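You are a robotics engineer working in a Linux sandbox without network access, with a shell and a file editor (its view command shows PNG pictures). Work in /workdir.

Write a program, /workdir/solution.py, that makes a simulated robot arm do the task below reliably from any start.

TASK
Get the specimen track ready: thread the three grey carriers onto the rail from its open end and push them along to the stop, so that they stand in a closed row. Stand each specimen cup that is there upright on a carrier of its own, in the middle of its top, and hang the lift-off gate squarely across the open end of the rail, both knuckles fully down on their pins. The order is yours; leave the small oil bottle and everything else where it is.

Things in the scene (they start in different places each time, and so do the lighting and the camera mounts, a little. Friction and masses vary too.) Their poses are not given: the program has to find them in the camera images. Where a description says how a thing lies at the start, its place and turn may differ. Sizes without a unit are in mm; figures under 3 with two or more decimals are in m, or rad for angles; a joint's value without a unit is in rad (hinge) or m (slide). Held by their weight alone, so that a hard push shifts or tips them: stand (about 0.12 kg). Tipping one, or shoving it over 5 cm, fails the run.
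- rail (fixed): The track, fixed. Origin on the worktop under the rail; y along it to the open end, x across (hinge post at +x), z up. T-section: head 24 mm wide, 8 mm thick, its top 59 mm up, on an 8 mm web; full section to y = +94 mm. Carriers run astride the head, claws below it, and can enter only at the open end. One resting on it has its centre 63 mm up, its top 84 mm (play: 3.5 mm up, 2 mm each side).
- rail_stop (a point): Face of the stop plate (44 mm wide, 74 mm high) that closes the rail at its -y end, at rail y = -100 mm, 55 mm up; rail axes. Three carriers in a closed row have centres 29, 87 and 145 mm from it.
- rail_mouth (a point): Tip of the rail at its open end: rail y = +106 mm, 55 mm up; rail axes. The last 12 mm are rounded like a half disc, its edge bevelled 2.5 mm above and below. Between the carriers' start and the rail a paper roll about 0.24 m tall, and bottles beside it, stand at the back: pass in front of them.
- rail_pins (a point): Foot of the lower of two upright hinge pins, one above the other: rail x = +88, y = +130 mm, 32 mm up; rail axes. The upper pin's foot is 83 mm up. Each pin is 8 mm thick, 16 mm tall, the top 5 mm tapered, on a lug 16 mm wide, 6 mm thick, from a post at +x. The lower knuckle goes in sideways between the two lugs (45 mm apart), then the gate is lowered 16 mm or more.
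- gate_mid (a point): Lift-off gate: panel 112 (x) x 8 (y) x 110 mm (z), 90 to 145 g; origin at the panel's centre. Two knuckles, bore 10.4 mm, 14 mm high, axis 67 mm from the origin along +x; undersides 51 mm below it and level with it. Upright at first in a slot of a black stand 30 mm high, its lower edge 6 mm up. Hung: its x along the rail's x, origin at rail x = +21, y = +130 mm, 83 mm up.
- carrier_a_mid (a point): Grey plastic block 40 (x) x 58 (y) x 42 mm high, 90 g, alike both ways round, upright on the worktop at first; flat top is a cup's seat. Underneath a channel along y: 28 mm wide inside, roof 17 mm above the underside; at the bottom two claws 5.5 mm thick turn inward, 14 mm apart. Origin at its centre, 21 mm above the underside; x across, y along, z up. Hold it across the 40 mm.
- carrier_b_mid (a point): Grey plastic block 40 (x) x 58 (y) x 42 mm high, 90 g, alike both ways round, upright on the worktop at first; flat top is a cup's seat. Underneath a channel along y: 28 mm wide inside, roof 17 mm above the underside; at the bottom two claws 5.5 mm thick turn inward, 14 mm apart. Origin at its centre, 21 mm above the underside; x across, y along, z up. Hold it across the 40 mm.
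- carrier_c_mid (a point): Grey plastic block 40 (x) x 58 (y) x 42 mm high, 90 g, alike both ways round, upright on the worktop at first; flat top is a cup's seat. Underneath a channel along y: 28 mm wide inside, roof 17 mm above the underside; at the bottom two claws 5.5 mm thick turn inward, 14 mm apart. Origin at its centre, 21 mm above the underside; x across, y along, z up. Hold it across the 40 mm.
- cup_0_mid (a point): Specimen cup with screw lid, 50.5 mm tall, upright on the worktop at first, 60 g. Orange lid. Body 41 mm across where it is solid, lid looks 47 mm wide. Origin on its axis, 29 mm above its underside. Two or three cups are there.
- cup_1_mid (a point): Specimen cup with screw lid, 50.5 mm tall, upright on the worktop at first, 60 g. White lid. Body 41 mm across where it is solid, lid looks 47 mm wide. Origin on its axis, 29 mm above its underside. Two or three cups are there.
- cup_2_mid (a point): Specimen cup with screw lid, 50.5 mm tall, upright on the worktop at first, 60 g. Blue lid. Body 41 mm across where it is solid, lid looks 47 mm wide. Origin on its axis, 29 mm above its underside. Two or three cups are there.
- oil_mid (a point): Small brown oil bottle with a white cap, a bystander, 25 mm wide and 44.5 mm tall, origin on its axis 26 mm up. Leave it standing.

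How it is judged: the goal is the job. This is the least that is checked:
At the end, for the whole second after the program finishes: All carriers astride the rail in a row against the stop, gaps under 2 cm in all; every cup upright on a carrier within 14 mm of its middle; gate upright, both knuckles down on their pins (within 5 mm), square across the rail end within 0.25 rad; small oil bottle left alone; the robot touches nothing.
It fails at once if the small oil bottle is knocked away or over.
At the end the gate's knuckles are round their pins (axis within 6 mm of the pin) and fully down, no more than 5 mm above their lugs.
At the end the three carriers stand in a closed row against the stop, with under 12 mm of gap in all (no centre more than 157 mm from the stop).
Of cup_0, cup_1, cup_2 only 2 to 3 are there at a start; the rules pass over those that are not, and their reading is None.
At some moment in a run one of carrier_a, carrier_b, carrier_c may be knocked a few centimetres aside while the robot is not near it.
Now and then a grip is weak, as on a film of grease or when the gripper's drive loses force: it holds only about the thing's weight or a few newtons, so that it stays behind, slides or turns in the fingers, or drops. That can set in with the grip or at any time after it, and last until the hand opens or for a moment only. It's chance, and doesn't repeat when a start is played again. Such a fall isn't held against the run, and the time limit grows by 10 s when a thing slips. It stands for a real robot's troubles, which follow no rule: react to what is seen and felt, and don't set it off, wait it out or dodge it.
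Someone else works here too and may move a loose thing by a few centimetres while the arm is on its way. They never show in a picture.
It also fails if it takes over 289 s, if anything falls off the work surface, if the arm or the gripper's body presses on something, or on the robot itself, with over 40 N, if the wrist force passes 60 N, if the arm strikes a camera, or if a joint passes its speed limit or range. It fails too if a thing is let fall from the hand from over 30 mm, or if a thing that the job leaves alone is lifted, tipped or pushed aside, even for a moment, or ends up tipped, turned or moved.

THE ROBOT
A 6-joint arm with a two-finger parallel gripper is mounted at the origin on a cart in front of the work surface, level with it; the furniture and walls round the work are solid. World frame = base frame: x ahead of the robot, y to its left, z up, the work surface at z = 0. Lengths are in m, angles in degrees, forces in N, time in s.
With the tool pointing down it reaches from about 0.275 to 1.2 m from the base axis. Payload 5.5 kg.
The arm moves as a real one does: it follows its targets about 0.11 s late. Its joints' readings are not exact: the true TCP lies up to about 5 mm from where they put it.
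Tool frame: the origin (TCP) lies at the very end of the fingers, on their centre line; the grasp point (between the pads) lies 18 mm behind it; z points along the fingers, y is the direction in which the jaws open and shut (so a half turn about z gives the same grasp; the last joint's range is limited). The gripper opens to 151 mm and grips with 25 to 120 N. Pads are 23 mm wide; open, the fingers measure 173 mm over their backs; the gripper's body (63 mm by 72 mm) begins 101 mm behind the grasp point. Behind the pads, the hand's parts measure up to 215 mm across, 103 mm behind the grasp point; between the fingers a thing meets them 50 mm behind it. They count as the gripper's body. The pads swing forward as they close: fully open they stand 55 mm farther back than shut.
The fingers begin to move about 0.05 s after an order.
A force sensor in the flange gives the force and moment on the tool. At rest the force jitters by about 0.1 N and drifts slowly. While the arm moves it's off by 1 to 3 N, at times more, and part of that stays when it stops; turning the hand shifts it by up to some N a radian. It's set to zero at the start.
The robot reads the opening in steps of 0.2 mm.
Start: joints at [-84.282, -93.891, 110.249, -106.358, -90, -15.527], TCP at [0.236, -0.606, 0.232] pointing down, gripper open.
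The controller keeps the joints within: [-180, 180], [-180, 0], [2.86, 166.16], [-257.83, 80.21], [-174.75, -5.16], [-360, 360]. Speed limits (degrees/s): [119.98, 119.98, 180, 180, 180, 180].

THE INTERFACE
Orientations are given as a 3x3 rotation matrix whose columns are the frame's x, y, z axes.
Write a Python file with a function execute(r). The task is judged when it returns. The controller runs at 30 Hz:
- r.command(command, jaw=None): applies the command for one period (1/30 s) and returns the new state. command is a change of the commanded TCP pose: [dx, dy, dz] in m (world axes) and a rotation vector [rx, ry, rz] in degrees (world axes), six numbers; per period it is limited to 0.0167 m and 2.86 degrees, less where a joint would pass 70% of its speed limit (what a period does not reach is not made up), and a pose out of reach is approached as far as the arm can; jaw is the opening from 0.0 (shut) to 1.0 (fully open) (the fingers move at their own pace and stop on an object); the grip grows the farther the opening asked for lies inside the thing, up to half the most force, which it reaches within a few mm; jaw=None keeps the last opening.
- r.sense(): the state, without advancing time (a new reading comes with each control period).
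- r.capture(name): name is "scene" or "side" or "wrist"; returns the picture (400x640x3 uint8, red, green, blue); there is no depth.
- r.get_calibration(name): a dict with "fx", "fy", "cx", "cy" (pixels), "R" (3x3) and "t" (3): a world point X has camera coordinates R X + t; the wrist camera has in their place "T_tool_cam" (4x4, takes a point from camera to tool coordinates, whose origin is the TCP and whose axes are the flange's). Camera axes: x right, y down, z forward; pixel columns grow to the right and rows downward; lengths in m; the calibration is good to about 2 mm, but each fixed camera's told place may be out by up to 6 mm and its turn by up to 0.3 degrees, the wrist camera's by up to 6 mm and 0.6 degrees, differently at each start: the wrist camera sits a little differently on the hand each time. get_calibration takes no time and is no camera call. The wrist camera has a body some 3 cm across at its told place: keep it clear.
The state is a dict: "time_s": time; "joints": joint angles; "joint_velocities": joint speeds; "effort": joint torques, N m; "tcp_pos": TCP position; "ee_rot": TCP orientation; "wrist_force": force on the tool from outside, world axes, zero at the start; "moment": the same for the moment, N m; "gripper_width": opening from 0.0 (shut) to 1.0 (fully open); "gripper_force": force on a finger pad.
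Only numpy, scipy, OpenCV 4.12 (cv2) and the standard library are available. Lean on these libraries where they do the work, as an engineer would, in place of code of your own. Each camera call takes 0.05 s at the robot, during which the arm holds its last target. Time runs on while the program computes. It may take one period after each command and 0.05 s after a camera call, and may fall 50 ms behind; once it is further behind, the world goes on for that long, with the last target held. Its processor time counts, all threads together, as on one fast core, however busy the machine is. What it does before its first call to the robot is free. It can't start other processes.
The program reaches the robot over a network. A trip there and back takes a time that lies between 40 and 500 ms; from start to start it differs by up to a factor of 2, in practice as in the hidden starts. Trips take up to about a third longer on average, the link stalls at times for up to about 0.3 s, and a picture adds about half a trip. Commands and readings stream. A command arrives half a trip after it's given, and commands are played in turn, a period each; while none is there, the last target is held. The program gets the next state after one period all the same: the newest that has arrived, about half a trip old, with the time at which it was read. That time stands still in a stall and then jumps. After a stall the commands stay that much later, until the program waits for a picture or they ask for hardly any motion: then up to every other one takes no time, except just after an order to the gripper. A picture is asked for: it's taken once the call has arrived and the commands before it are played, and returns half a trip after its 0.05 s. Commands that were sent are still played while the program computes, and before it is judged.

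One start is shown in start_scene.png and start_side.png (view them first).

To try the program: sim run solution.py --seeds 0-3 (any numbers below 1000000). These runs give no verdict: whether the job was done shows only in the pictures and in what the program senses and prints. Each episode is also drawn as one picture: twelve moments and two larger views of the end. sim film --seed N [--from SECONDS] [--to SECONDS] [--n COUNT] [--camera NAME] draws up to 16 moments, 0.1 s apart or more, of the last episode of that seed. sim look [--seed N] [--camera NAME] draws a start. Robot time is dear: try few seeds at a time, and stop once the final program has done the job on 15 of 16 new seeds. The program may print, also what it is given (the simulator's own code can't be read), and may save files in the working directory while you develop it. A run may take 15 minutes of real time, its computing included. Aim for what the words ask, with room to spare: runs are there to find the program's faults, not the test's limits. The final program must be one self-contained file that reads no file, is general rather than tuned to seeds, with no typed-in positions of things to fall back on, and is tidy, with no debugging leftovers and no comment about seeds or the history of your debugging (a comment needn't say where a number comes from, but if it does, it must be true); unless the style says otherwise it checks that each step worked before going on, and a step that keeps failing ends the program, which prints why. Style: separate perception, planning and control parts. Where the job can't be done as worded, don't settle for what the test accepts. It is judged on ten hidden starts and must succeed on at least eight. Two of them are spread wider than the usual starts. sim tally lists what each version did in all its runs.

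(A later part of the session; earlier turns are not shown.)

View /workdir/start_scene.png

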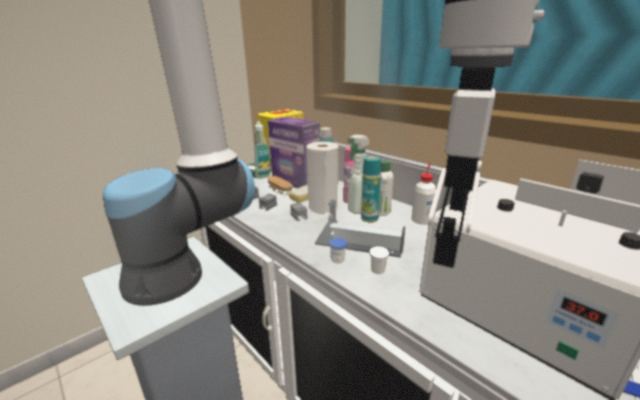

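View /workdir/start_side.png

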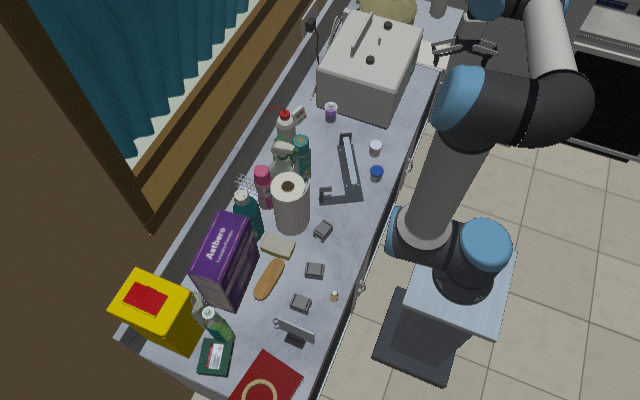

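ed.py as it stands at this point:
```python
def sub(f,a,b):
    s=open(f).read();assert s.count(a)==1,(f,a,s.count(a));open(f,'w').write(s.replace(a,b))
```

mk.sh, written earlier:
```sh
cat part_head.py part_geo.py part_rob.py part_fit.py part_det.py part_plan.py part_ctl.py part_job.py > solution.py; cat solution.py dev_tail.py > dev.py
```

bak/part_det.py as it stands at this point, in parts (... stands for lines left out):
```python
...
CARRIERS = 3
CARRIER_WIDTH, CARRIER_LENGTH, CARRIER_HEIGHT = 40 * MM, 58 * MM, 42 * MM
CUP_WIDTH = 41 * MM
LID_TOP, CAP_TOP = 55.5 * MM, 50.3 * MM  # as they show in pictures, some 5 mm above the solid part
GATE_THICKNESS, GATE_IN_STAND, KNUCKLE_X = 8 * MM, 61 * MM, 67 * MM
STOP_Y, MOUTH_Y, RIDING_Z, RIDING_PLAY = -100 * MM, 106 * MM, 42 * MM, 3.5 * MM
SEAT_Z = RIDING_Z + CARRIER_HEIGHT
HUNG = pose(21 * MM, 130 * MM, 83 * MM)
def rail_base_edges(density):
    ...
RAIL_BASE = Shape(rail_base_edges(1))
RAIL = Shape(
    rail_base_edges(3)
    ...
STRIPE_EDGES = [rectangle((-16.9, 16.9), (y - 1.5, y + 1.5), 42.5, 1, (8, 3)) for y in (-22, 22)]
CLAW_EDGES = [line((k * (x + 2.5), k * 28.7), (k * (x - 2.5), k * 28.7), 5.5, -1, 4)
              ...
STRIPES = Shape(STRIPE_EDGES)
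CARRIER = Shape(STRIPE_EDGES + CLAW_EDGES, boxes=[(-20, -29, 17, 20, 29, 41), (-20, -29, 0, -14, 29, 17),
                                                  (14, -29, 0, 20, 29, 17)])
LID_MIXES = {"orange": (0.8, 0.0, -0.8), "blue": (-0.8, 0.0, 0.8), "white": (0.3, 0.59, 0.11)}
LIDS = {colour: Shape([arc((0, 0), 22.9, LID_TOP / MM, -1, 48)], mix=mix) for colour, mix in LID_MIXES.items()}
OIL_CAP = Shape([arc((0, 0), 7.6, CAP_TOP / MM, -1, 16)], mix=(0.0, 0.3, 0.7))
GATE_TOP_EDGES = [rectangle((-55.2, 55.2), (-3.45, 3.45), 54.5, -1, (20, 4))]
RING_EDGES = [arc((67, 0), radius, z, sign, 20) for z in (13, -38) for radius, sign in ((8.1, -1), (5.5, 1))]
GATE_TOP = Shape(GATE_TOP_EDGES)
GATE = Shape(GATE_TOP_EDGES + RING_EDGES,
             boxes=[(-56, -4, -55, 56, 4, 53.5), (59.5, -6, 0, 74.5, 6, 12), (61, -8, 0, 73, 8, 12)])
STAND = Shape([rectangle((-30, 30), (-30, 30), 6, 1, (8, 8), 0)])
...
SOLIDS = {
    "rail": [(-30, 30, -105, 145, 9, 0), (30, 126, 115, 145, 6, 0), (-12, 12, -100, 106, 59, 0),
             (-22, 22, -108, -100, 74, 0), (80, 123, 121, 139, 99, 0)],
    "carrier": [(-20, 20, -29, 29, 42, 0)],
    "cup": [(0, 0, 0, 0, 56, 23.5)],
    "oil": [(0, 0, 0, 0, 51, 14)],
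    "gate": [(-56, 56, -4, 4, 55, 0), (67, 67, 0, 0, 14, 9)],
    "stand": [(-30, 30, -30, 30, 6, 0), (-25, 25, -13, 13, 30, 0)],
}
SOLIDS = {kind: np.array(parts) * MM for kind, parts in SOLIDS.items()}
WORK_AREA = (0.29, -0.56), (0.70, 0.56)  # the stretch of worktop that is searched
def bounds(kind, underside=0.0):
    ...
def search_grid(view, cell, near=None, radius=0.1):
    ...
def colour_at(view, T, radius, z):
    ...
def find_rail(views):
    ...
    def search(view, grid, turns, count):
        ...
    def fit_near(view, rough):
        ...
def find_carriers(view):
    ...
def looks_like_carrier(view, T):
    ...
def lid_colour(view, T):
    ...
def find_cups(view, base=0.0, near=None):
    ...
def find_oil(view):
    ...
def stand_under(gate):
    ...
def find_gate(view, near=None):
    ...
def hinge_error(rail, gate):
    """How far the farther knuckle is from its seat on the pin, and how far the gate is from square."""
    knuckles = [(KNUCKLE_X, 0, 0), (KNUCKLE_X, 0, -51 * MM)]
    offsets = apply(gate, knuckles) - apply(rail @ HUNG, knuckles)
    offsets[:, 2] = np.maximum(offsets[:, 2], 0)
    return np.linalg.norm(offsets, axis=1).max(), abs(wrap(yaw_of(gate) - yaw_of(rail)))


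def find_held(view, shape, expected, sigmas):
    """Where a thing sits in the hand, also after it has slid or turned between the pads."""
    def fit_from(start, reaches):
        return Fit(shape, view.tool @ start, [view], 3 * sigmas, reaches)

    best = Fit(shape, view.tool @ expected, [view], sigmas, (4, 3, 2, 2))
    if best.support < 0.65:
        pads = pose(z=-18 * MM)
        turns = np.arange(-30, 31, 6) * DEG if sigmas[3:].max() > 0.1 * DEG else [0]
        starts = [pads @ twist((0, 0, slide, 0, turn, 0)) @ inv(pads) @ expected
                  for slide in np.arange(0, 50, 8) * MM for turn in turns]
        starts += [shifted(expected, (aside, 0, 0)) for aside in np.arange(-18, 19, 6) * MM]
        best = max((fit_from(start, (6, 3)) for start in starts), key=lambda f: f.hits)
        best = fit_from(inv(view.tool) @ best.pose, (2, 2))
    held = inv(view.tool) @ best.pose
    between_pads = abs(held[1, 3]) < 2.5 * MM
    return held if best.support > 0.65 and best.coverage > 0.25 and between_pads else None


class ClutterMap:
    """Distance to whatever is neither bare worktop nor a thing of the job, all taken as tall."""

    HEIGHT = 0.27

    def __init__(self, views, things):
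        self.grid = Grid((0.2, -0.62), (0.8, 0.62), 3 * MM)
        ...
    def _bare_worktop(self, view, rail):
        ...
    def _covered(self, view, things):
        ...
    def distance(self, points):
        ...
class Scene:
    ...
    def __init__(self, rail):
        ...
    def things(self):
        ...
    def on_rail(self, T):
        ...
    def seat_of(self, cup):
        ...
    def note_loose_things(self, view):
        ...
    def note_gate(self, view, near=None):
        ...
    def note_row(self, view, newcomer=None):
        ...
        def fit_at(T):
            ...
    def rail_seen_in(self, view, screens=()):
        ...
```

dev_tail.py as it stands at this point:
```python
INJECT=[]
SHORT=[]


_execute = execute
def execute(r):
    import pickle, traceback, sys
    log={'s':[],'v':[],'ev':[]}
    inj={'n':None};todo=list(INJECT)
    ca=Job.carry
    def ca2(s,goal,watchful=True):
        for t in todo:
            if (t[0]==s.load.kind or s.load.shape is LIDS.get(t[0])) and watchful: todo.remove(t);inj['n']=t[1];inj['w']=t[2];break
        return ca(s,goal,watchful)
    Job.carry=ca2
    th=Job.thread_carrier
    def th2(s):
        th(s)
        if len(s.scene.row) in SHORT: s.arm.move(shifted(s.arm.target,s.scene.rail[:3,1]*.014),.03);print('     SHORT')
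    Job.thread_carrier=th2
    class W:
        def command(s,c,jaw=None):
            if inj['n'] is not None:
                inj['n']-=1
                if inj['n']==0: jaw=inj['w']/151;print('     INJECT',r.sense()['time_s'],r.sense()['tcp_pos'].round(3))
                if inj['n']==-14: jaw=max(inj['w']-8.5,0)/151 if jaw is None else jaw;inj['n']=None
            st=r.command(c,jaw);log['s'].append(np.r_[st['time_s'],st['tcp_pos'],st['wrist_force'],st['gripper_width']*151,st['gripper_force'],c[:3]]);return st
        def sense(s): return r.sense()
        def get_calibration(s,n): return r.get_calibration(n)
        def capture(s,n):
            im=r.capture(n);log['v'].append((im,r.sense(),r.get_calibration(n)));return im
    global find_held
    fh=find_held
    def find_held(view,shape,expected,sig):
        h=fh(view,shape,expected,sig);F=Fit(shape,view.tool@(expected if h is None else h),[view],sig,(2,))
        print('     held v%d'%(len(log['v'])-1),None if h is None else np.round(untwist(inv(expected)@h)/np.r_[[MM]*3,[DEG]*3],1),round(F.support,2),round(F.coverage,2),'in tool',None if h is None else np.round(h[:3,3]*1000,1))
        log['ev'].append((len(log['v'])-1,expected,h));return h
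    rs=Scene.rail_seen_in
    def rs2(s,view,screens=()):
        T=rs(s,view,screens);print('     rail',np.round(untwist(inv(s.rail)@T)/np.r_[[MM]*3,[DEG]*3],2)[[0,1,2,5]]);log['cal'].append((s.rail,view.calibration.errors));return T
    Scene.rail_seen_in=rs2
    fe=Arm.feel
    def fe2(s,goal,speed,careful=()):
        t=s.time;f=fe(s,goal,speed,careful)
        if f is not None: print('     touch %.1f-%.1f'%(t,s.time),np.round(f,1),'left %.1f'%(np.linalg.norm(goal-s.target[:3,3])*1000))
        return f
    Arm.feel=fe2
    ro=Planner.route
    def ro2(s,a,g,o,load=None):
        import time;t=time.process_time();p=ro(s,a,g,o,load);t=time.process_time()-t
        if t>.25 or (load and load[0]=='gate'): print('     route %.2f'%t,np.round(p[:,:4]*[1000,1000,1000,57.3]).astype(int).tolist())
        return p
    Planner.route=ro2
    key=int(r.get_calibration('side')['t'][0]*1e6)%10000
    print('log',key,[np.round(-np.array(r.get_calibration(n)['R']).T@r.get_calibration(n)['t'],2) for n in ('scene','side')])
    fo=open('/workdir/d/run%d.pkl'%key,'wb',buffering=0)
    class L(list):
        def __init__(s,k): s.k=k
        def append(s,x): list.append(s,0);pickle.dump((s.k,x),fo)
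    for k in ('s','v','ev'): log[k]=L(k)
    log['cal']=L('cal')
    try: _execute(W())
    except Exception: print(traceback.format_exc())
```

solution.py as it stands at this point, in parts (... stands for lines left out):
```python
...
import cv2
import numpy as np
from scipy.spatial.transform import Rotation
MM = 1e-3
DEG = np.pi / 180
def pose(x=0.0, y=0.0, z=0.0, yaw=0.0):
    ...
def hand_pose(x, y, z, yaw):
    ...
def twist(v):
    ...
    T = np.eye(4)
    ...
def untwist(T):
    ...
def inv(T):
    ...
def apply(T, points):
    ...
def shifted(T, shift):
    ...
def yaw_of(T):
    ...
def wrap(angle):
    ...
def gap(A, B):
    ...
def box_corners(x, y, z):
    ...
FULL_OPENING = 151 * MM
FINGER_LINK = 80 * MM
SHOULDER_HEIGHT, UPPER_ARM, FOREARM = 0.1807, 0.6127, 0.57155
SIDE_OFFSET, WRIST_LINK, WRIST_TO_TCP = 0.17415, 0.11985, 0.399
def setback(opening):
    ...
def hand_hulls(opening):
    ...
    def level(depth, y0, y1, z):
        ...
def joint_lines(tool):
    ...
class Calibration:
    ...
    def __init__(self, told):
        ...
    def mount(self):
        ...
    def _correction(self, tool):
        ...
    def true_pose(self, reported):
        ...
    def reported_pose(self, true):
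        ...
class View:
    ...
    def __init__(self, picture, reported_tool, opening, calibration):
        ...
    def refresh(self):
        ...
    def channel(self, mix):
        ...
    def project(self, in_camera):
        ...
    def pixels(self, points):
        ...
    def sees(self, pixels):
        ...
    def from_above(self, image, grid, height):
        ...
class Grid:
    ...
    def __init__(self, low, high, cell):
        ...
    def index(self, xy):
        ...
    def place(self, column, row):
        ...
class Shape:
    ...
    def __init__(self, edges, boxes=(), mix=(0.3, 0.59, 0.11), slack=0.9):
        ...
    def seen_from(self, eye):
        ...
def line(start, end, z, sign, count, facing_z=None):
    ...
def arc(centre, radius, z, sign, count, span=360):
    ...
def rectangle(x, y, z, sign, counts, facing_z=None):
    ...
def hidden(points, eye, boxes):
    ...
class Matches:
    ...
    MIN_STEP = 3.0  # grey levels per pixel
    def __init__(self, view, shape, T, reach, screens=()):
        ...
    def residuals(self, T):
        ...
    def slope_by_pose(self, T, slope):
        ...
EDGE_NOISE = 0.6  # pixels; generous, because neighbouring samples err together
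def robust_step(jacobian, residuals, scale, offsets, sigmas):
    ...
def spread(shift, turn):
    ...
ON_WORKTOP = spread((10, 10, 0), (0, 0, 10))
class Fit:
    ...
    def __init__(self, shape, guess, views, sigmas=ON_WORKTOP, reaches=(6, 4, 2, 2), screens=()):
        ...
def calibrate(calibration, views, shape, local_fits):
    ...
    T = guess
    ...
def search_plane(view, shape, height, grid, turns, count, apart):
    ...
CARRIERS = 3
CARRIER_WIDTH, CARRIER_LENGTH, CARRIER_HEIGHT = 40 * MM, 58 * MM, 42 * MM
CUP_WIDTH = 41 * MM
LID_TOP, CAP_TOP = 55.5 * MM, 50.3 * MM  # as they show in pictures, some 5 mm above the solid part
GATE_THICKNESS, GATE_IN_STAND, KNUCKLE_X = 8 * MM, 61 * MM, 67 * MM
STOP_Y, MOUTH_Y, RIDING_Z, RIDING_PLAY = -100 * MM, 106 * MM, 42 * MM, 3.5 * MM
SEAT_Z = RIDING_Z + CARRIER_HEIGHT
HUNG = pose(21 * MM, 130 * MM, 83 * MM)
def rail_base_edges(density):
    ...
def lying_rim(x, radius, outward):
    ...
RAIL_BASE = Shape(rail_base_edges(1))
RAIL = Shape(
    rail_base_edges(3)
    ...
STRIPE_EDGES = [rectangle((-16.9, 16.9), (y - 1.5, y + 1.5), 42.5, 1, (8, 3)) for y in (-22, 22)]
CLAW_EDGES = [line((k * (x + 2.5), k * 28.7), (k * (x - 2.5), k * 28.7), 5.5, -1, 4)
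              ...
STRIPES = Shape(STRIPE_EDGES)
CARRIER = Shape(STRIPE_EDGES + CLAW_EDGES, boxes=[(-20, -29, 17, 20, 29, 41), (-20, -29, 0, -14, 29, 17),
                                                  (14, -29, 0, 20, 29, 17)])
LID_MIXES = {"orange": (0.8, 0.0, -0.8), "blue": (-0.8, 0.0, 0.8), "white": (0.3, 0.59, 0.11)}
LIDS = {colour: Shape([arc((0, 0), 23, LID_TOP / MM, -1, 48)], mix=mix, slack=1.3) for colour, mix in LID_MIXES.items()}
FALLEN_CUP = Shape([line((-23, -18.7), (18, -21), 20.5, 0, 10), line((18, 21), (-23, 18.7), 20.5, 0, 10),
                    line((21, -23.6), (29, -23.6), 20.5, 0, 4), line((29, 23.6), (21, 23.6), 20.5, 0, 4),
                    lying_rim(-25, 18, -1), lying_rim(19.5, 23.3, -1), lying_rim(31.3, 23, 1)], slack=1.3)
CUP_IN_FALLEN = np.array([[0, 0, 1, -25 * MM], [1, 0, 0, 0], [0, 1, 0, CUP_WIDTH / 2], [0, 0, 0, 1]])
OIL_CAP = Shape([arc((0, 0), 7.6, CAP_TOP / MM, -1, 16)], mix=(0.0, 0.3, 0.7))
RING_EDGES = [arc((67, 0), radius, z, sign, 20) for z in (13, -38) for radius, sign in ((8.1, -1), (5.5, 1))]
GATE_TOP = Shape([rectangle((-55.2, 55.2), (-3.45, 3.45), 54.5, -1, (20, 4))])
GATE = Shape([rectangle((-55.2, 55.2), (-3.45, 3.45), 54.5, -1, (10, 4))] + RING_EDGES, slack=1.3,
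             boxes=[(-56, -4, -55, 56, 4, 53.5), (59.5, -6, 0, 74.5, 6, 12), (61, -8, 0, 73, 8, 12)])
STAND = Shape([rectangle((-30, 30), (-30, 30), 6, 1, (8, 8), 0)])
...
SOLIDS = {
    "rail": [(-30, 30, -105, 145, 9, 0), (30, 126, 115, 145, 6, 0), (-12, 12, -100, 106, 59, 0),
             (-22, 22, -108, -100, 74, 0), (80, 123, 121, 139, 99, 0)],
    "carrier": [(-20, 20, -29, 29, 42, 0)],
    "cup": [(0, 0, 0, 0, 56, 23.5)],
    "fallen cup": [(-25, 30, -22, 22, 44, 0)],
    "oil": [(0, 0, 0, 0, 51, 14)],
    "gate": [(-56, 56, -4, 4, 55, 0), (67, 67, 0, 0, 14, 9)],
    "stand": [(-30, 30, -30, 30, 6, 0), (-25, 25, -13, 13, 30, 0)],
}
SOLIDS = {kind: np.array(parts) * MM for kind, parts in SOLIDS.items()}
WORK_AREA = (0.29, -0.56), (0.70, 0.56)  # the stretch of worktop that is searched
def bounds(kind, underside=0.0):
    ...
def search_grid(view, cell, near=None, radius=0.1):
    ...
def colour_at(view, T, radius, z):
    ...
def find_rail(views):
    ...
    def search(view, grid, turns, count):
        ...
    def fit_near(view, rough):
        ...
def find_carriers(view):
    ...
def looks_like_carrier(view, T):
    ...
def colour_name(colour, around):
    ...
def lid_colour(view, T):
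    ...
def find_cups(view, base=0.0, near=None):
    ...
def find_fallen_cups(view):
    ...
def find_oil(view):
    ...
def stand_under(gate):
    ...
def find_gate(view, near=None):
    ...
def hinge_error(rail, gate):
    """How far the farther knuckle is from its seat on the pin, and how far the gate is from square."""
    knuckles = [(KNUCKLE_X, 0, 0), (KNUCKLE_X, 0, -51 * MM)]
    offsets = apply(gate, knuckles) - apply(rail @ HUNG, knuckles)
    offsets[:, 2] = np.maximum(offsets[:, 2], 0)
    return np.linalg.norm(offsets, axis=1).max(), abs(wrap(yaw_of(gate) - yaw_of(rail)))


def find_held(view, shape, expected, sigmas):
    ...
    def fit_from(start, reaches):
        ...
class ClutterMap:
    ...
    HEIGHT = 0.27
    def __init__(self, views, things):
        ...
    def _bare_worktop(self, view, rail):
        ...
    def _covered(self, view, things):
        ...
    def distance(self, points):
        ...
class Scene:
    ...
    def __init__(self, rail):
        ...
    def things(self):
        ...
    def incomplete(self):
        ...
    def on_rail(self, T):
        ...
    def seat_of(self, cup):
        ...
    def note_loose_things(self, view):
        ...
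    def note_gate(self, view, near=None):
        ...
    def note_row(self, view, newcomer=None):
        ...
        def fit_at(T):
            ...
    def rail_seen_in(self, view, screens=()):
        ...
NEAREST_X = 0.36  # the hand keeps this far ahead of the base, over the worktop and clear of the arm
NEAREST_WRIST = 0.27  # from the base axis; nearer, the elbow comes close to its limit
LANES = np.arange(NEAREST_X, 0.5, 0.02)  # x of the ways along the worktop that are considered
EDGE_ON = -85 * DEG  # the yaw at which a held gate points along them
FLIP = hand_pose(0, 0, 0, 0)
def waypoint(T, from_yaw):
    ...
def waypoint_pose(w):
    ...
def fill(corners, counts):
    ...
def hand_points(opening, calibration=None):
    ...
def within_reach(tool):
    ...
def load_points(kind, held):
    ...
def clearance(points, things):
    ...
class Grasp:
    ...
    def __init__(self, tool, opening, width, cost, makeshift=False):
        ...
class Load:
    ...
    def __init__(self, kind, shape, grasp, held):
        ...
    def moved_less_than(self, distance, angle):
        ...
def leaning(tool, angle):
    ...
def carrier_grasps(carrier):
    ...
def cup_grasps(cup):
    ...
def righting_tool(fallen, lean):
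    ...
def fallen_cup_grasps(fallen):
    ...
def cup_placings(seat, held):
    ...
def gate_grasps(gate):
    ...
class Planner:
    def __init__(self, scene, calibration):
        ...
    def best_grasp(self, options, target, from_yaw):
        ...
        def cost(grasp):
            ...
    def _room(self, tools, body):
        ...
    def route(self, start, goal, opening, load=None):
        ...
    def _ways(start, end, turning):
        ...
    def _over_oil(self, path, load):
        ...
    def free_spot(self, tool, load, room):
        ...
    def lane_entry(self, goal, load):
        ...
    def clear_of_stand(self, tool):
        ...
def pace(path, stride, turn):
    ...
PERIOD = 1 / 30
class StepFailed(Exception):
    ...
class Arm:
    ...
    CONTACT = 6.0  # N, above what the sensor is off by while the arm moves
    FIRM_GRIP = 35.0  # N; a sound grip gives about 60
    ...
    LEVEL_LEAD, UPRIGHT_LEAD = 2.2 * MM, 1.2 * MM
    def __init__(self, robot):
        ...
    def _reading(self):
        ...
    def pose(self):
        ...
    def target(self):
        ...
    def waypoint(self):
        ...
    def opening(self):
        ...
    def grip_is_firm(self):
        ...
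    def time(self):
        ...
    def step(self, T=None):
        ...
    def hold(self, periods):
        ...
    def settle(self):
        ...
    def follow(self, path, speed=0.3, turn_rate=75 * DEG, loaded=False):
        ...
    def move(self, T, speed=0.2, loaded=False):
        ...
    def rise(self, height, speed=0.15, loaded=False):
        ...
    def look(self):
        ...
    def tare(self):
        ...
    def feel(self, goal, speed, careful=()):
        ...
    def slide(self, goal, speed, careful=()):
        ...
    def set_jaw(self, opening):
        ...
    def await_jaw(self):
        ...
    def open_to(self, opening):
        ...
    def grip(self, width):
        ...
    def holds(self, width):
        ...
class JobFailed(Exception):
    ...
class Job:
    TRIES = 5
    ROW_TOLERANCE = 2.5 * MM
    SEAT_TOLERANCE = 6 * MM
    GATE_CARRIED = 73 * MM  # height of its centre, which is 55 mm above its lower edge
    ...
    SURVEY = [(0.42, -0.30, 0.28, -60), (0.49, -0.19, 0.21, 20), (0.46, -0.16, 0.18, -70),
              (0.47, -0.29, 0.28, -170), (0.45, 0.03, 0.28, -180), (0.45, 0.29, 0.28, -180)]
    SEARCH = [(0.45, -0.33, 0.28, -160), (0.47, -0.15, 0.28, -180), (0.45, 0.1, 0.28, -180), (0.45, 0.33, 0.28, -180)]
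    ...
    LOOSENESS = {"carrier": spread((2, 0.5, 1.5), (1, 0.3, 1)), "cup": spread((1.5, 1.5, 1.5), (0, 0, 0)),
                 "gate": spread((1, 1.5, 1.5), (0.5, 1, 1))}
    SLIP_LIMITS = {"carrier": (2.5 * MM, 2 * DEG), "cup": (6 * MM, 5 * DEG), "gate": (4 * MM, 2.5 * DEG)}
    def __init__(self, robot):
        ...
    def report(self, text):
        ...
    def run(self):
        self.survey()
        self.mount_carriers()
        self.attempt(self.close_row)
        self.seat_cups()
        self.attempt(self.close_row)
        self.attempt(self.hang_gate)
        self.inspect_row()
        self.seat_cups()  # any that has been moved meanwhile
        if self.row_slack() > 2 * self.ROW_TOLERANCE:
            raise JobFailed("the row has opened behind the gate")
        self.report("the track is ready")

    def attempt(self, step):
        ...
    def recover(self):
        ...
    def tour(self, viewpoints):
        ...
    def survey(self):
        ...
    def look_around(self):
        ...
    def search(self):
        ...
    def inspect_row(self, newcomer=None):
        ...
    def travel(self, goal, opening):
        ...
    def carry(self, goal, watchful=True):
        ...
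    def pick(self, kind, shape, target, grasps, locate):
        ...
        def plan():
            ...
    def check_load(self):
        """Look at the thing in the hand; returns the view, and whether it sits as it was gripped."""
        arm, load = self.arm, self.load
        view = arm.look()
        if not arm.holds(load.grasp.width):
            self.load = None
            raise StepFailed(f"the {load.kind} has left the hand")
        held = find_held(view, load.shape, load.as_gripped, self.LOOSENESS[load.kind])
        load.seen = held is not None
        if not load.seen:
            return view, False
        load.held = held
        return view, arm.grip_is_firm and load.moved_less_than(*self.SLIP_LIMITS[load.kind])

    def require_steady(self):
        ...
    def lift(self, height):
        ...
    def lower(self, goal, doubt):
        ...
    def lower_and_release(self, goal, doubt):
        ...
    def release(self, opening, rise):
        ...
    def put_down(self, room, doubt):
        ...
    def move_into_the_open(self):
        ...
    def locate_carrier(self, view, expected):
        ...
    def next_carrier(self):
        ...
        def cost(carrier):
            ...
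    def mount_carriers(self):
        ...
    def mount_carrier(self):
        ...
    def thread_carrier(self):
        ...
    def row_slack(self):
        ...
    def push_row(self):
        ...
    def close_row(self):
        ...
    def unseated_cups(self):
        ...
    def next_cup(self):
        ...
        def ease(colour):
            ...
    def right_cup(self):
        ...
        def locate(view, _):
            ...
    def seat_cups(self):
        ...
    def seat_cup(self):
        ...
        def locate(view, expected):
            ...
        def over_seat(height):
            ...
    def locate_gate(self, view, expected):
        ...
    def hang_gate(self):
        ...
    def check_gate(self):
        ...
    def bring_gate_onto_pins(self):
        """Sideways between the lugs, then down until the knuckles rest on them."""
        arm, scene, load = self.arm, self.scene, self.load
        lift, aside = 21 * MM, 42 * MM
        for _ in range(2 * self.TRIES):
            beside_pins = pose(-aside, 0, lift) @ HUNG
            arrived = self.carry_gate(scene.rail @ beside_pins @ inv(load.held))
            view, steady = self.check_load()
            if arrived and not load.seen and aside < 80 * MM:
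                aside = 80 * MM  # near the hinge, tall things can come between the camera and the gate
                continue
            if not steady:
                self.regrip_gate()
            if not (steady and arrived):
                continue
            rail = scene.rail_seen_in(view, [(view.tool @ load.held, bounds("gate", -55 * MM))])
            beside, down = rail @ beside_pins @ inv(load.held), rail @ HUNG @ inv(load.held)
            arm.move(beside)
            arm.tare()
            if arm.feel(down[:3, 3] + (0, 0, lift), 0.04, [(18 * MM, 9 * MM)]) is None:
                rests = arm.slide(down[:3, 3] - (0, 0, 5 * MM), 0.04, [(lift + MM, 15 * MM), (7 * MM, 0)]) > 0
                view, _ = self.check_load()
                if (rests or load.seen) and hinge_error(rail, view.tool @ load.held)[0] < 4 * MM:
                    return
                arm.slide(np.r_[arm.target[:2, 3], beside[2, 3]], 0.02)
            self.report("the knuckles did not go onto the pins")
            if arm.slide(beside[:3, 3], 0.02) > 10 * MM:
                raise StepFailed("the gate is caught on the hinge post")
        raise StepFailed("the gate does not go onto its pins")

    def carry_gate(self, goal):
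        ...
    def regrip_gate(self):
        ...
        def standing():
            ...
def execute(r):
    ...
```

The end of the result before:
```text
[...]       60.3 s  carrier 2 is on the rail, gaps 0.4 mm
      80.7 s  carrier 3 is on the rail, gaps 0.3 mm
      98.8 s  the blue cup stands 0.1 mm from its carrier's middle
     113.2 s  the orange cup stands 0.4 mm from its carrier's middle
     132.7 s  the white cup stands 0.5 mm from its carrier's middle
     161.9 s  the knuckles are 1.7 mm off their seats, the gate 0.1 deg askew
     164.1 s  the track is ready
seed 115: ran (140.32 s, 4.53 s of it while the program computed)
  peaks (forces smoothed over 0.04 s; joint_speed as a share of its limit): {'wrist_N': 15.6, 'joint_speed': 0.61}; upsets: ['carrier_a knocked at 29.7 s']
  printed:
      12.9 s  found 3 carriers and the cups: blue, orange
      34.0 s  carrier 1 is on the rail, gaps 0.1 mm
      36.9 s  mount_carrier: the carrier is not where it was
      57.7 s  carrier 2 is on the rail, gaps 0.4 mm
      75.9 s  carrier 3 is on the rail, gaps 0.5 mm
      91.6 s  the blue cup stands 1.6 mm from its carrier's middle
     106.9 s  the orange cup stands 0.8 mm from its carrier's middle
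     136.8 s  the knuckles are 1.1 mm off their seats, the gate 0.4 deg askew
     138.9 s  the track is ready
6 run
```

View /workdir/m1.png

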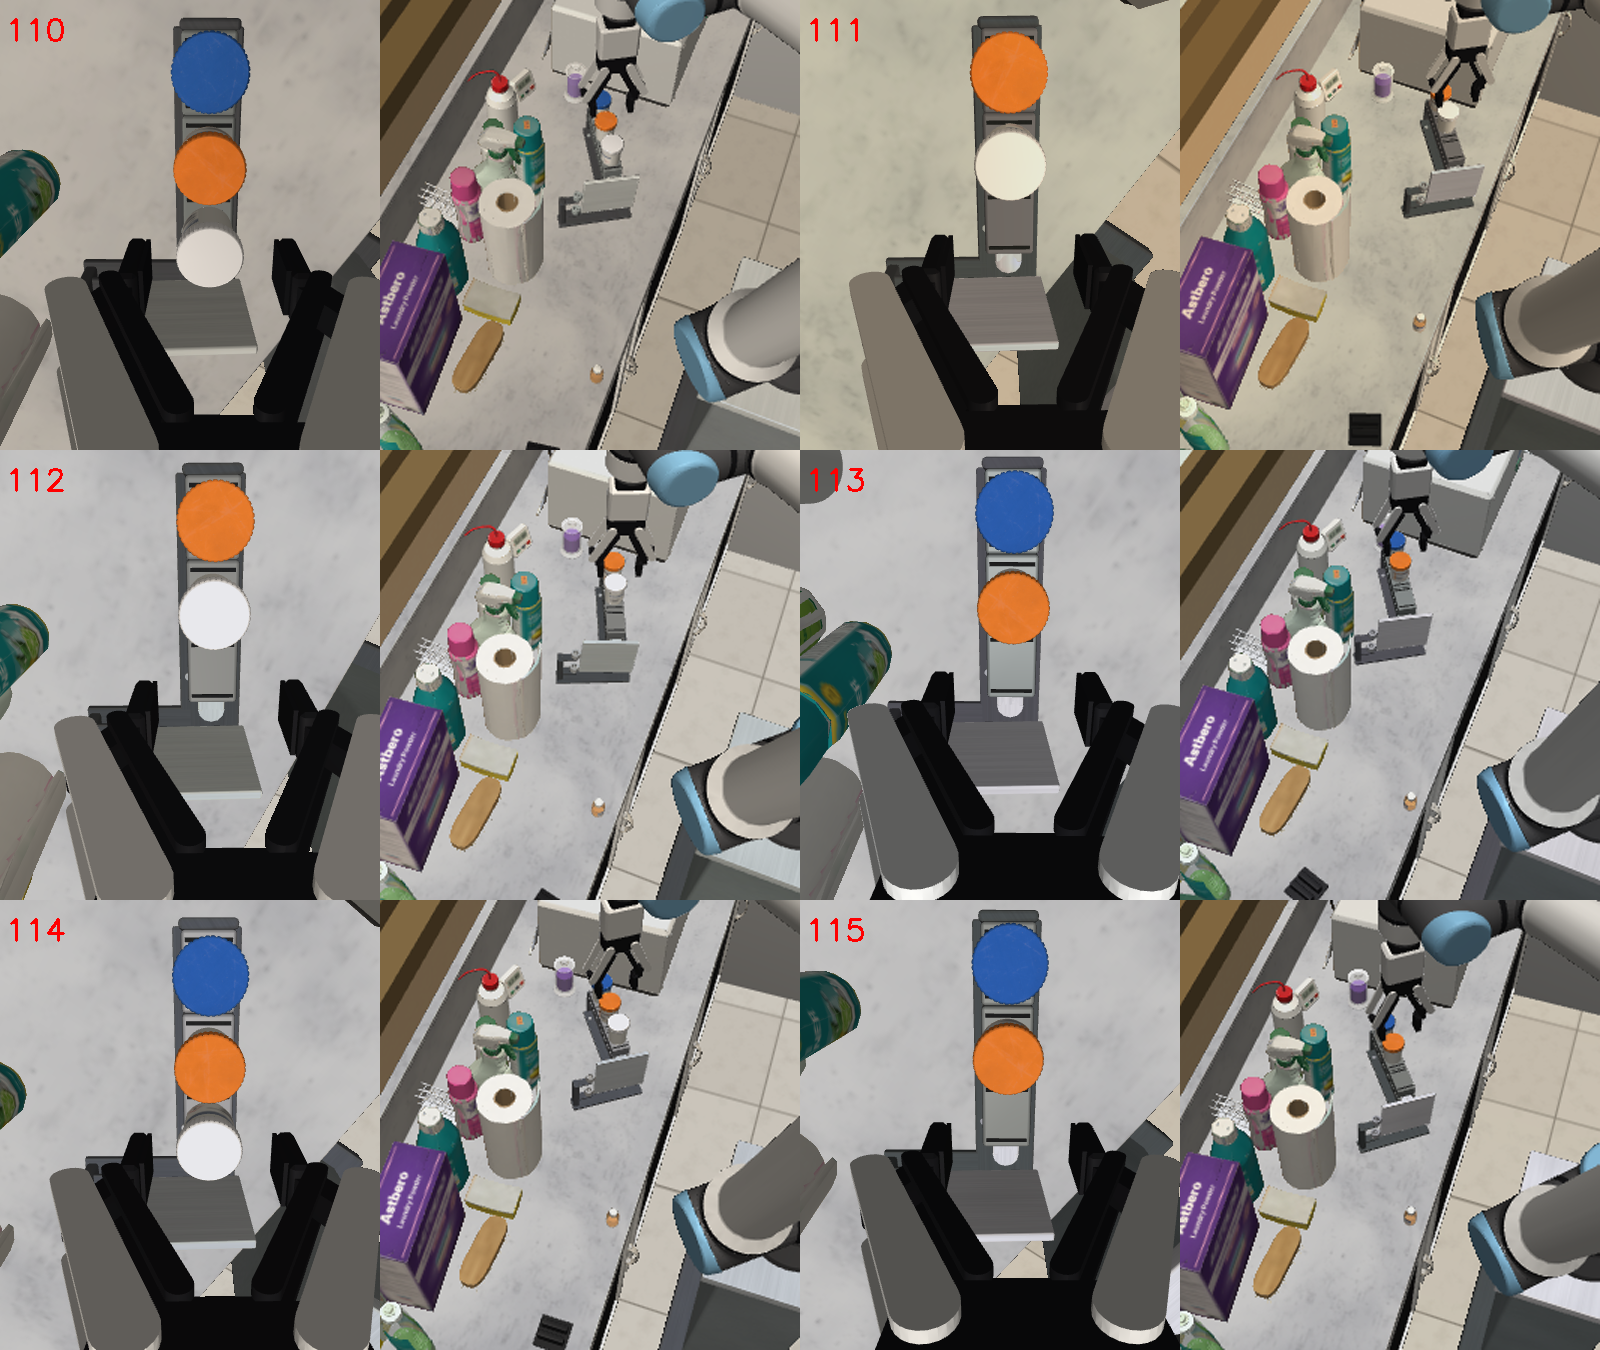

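```bash
cd /workdir && sim film --seed 110 --from 163 --to 178 --n 16 --camera wrist
```

```text
picture: /workdir/pics/part_5_110.png
```

View /workdir/pics/part_5_110.png

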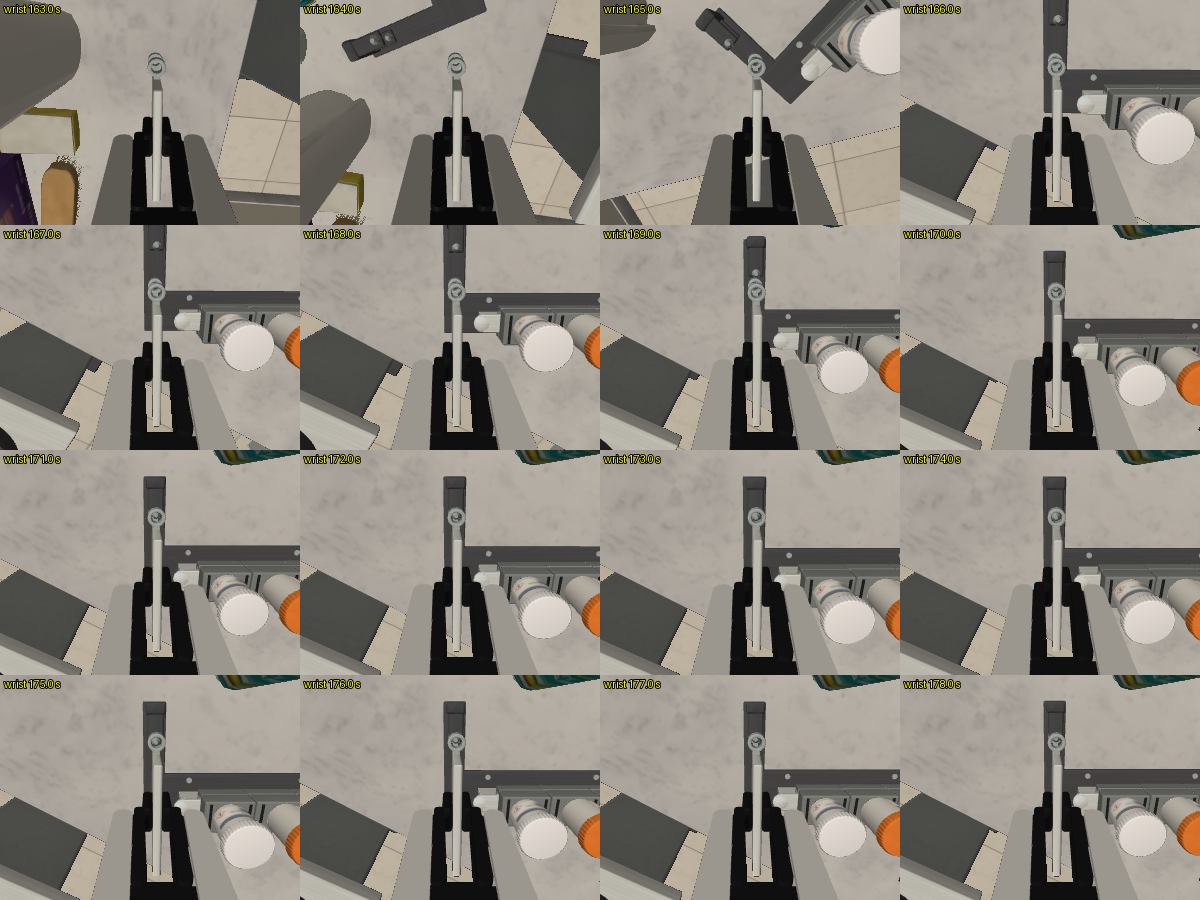

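```bash
cd /workdir && python3 - <<'E'
s=open('dev.py').read()
s=s.replace("        self.mount_carriers()\n","        self.attempt(self.hang_gate);return\n").replace("for _ in range(2 * self.TRIES):\n            beside","for _ in range(2):\n            beside")
s=s.replace("    offsets[:, 2] = np.maximum","    print('     hinge',(offsets@rail[:3,:3]*1000).round(1).tolist())\n    offsets[:, 2] = np.maximum")
open('dev2.py','w').write(s)
E
sim run dev2.py --seeds 110 2>&1 | cut -c1-200
```

```text
seed 110: ran (55.93 s, 1.95 s of it while the program computed)
  peaks (forces smoothed over 0.04 s; joint_speed as a share of its limit): {'wrist_N': 14.78, 'joint_speed': 0.45}; upsets: ['carrier_b knocked at 42.5 s']
  printed:
    log 8192 [array([-0.16, -0.78,  0.52]), array([0.23, 0.68, 1.39])]
      12.9 s  found 3 carriers and the cups: blue, orange, white
         touch 23.7-26.0 [-2.3 -0.9  8. ] left 3.3
      27.3 s  hang_gate: the gate slips as it is lifted
         held v8 [ 0.4  0.5 -0.2 -0.  -0.2 -0. ] 0.97 0.71 in tool [-2.  -0.3  3.6]
         route 0.03 [[381, 390, 98, 9], [381, 390, 98, 9], [360, 373, 98, -5], [360, 335, 98, -38], [400, 279, 98, -85], [400, 279, 77, -85]]
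         route 0.30 [[400, 279, 77, -85], [400, 279, 77, -85], [380, 212, 77, -85], [380, 56, 77, -85], [413, -168, 77, 32], [413, -168, 77, 32]]
         route 0.03 [[413, -168, 77, 32], [413, -168, 108, 32], [413, -168, 108, 32], [413, -168, 108, 32]]
         held v9 [ 0.2  0.3 -0.3 -0.2  0.   0.2] 0.88 0.71 in tool [-2.2 -0.1  3.7]
         rail [-0.55 -0.25 -0.19  0.02]
         touch 44.6-47.7 [-1.5 -0.3  6. ] left 4.1
         held v10 [ 0.2  0.3 -0.7 -0.1 -0.2  0.1] 0.7 0.71 in tool [-2.2 -0.2  4.1]
         hinge [[0.1, -0.2, -0.7], [0.3, -0.2, -0.7]]
         rail [-0.37 -0.09  0.11 -0.01]
         hinge [[-0.3, 0.2, 1.6], [2.2, 0.1, 1.7]]
      54.5 s  the knuckles are 2.7 mm off their seats, the gate 0.6 deg askew
seed 110 drawn, picture: /workdir/pics/film_62_110.png
1 run
```

```bash
cd /workdir && cat > t23.py <<'E'
src=open('lib.py').read();exec(src)
det=open('part_det.py').read();i=det.index('def find_held');j=det.index('class ClutterMap')
exec(det[i:j].replace('def find_held','def broad').replace('if best.support < 0.65:','if True:'))
sig=spread((1, 1.5, 1.5), (0.5, 1, 1));U=np.r_[[MM]*3,[DEG]*3];ims=[]
for k in (8192,589,5649,8299,1794,3561,5812,2524,8639,9706):
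    log,V,S=loadrun(k);i,e,h=log['ev'][-1];v=V[i];rail=log['cal'][0][0]
    F=Fit(GATE,v.tool@e,[v],sig,(4,3,2,2));G=Fit(GATE,v.tool@e,[v],sig,(4,3,2,2),[(rail,RAIL.boxes)]);B=broad(v,GATE,e,sig)
    f=lambda H: None if H is None else np.round(untwist(inv(e)@H)/U,1)
    print(k,round(F.support,2),f(inv(v.tool)@F.pose),'screened',round(G.support,2),round(G.coverage,2),f(inv(v.tool)@G.pose),'broad',f(B))
    if k==8192:
        for n in (i-1,i): ims.append(draw(V[n],[(GATE,V[n].tool@h)],5)[300:1200,1400:1900])
        ims.append(draw(V[-1],[(GATE,rail@HUNG)],5)[100:1000,1400:1900])
cv2.imwrite('m1.png',np.hstack(ims))
E
python3 t23.py
```

View /workdir/m1.png

```text
8192 0.71 [ 0.2  0.3 -0.7 -0.1 -0.2  0.1] screened 0.92 0.56 [ 0.2  0.4 -0.7 -0.  -0.2  0.1] broad [ 0.7  0.6  5.1 -0.   0.8  0.1]
589 0.79 [ 0.2  0.3  2.1  0.   0.6 -0. ] screened 0.95 0.57 [ 0.3  0.2  2.1 -0.1  0.5  0. ] broad [ 0.3  0.5  2.2  0.2  0.5 -0.1]
5649 0.71 [ 0.   0.6  0.3  0.   0.2 -0.1] screened 0.89 0.52 [-0.   0.5  0.3 -0.1  0.3 -0. ] broad [ 4.2  0.3  3.1 -0.4 -7.9  0.3]
8299 0.71 [-0.   0.2  1.8  0.2  0.4  0.3] screened 0.87 0.57 [ 0.   0.1  1.9 -0.   0.4  0.3] broad [-0.1  1.   1.9  0.6  0.5 -0.3]
1794 0.76 [ 0.3  0.4  1.4 -0.2  0.1  0.1] screened 0.95 0.56 [ 0.2  0.5  1.4 -0.   0.1  0.1] broad [ 3.   0.4  4.4 -0.2 -4.7  0.2]
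3561 0.83 [ 0.   0.1  0.2 -0.2  0.3  0. ] screened 0.95 0.52 [ 0.   0.2  0.3 -0.   0.3 -0. ] broad [-0.2 -0.1 -1.6 -0.2  0.1  0.1]
5812 0.44 [ 0.1  0.3  0.1 -0.   0.2  0.1] screened 0.54 0.52 [ 0.1  0.3  0.1 -0.   0.3  0. ] broad None
2524 0.83 [-0.1  0.   0.5 -0.   0.1 -0.1] screened 0.91 0.5 [-0.1  0.   0.4 -0.   0.  -0.1] broad [ 0.2  0.4  3.7  0.2  0.5 -0.2]
8639 0.16 [-0.  -0.1  0.1  0.  -0.1 -0.3] screened 0.2 0.52 [-0.  -0.1  0.1  0.  -0.1 -0.3] broad None
9706 0.24 [ 0.  -0.  -0.1 -0.  -0.2 -0.1] screened 0.3 0.52 [ 0.  -0.  -0.1 -0.  -0.2 -0.1] broad None
```

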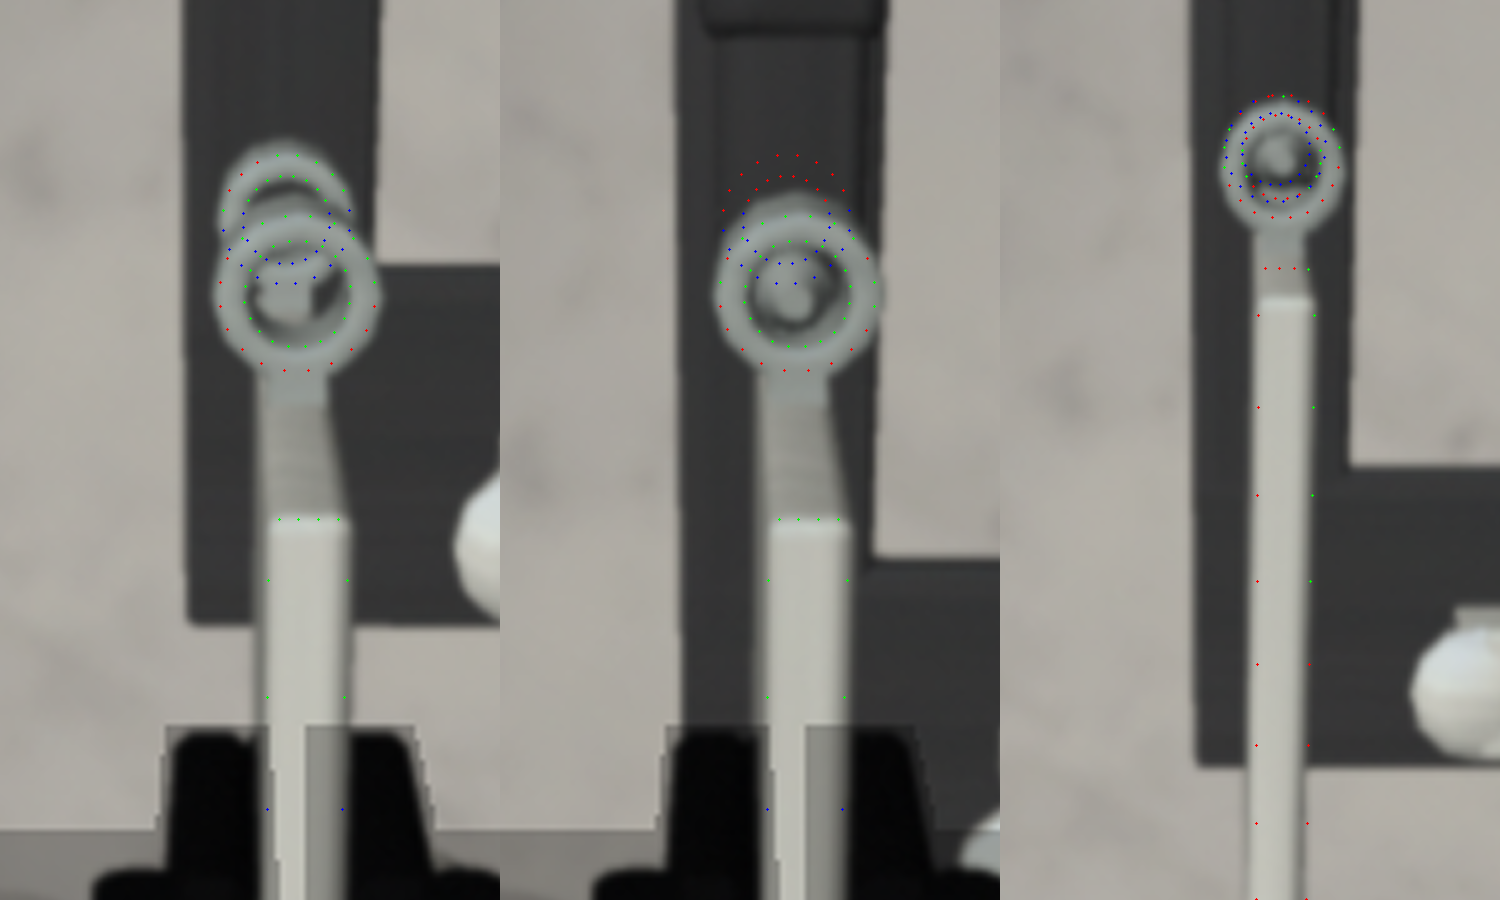

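```bash
cd /workdir && python3 - <<'E'
from ed import sub
D='part_det.py'
a=open(D).read();i=a.index('def find_held');j=a.index('class ClutterMap')
a=a[:i]+'''def find_held(view, shape, expected, sigmas, screens):
    """Where a thing sits in the hand: as expected, unless it clearly fits better slid or turned between the pads."""
    def fit_from(start, reaches, doubt=3):
        return Fit(shape, view.tool @ start, [view], doubt * sigmas, reaches, screens)

    best, needed = fit_from(expected, (4, 3, 2, 2), doubt=1), 0.55
    if best.support < 0.65:
        pads = pose(z=-18 * MM)
        turns = np.arange(-30, 31, 6) * DEG if sigmas[3:].max() > 0.1 * DEG else [0]
        steps_aside = int(np.abs(shape.points[:, :2]).max() / (8 * MM))
        moves = [(0, turn) for turn in turns] + [(6 * MM * n, 0) for n in range(-steps_aside, steps_aside + 1)]
        starts = [pads @ twist((aside, 0, slide, 0, turn, 0)) @ inv(pads) @ expected
                  for slide in np.arange(0, 50, 8) * MM for aside, turn in moves]
        moved = max((fit_from(start, (6, 3)) for start in starts), key=lambda f: f.hits)
        moved = fit_from(inv(view.tool) @ moved.pose, (2, 2))
        if moved.support > best.support + 0.2:
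            best, needed = moved, 0.65
    held = inv(view.tool) @ best.pose
    between_pads = abs(held[1, 3]) < 2.5 * MM
    return held if best.support > needed and best.coverage > 0.25 and between_pads else None


'''+a[j:]
open(D,'w').write(a)
sub('part_job.py','''        held = find_held(view, load.shape, load.as_gripped, self.LOOSENESS[load.kind])
''','''        rail_in_front = [(self.scene.rail, RAIL.boxes)]
        held = find_held(view, load.shape, load.as_gripped, self.LOOSENESS[load.kind], rail_in_front)
''')
s=open('dev_tail.py').read().replace("def find_held(view,shape,expected,sig):","def find_held(view,shape,expected,sig,scr):").replace("fh(view,shape,expected,sig)","fh(view,shape,expected,sig,scr)");open('dev_tail.py','w').write(s)
E
sh mk.sh; awk 'length>120{print FILENAME": "FNR": "$0}' solution.py; cat > t24.py <<'E'
exec(open('lib.py').read())
U=np.r_[[MM]*3,[DEG]*3]
LO={"carrier": spread((2, 0.5, 1.5), (1, 0.3, 1)), "cup": spread((1.5, 1.5, 1.5), (0, 0, 0)),"gate": spread((1, 1.5, 1.5), (0.5, 1, 1))}
n=0
for k in (8192,589,5649,8299,1794,3561,5812,9706,3530,6560,6745,6079):
    log,V,S=loadrun(k);rail=log['cal'][0][0]
    for i,e,h in log['ev']:
        v=V[i]
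        if v.opening<.02: kind,sh='gate',GATE
        elif e[2,3]<.0185 or (h is not None and lid_colour(v,v.tool@h) is None): kind,sh='carrier',CARRIER
        else:
            c=lid_colour(v,v.tool@(e if h is None else h))
            if c is None: continue
            kind,sh='cup',LIDS[c]
        H=find_held(v,sh,e,LO[kind],[(rail,RAIL.boxes)]);n+=1
        f=lambda H: None if H is None else np.round(untwist(inv(e)@H)/U,1)
        if (H is None)!=(h is None) or (H is not None and (np.abs(f(H)-f(h)).max()>1.5 or np.abs(f(H)).max()>3)): print(k,i,kind,f(h),f(H))
print(n)
E
python3 t24.py
```

```text
589 12 carrier [ 0.6 -0.1 -3.9  0.   0.  -0. ] [ 0.6 -0.1 -3.9  0.   0.  -0. ]
589 43 gate [ 0.3  0.2 -0.   0.   0.2  0. ] [0.6 0.3 2.6 0.  0.4 0. ]
589 44 gate [0.3 0.3 0.8 0.  0.3 0. ] [ 0.5  0.3  2.6 -0.1  0.5  0.1]
8299 34 gate None [0.2 0.1 2.  0.  0.4 0.4]
8299 35 gate None [ 0.   0.1  1.9 -0.   0.4  0.3]
1794 32 gate [ 0.1  0.5 -0.6 -0.1 -0.1  0. ] [ 0.4  0.6  1.4 -0.1  0.1  0. ]
3561 17 carrier [ 0.1 -0.2 -3.4  0.2  0.  -0. ] [ 0.1 -0.2 -3.4  0.2  0.  -0. ]
5812 7 carrier [  0.6   0.7 -18.    0.1   0.1   0. ] [  0.6   0.7 -18.    0.1   0.1   0. ]
9706 21 cup [-1.4 -0.  -2.8 -0.  -0.   0. ] [-0.6 -0.2 -1.1  0.  -0.   0. ]
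9706 22 cup [-1.4 -0.  -2.8 -0.  -0.   0. ] [-0.6 -0.3 -1.   0.  -0.  -0. ]
9706 25 cup [-0.3  0.7 -1.9 -0.  -0.  -0. ] [ 0.2 -0.1 -0.1  0.   0.  -0. ]
9706 26 cup [-0.2  0.6 -1.7 -0.  -0.  -0. ] [ 0.4 -0.2  0.2  0.   0.   0. ]
9706 30 gate [  2.6   0.9 -30.6   0.6   0.5   0.1] [  2.6   0.9 -30.6   0.6   0.5   0.1]
9706 31 gate [  2.7   0.7 -30.7   0.3   0.5   0.1] [  2.7   0.7 -30.7   0.3   0.5   0.1]
3530 12 carrier [ 0.5  0.2 -3.1  0.3  0.   0.1] [ 0.5  0.2 -3.1  0.3  0.   0.1]
3530 46 gate None [-29.1   0.8 -33.2   0.5  -0.   -0. ]
3530 47 gate None [-28.9  -1.5  -2.4   1.7  -0.2  -0.2]
3530 47 gate None [-28.9  -0.7 -32.3   1.8  -0.3  -0.2]
3530 48 gate None [-29.1   0.2  -4.   -0.1  -0.5   0. ]
3530 49 gate None [-28.2   0.8   4.    0.    0.7   0. ]
3530 50 gate None [-28.1   0.8   4.3   0.    0.7   0. ]
167
```

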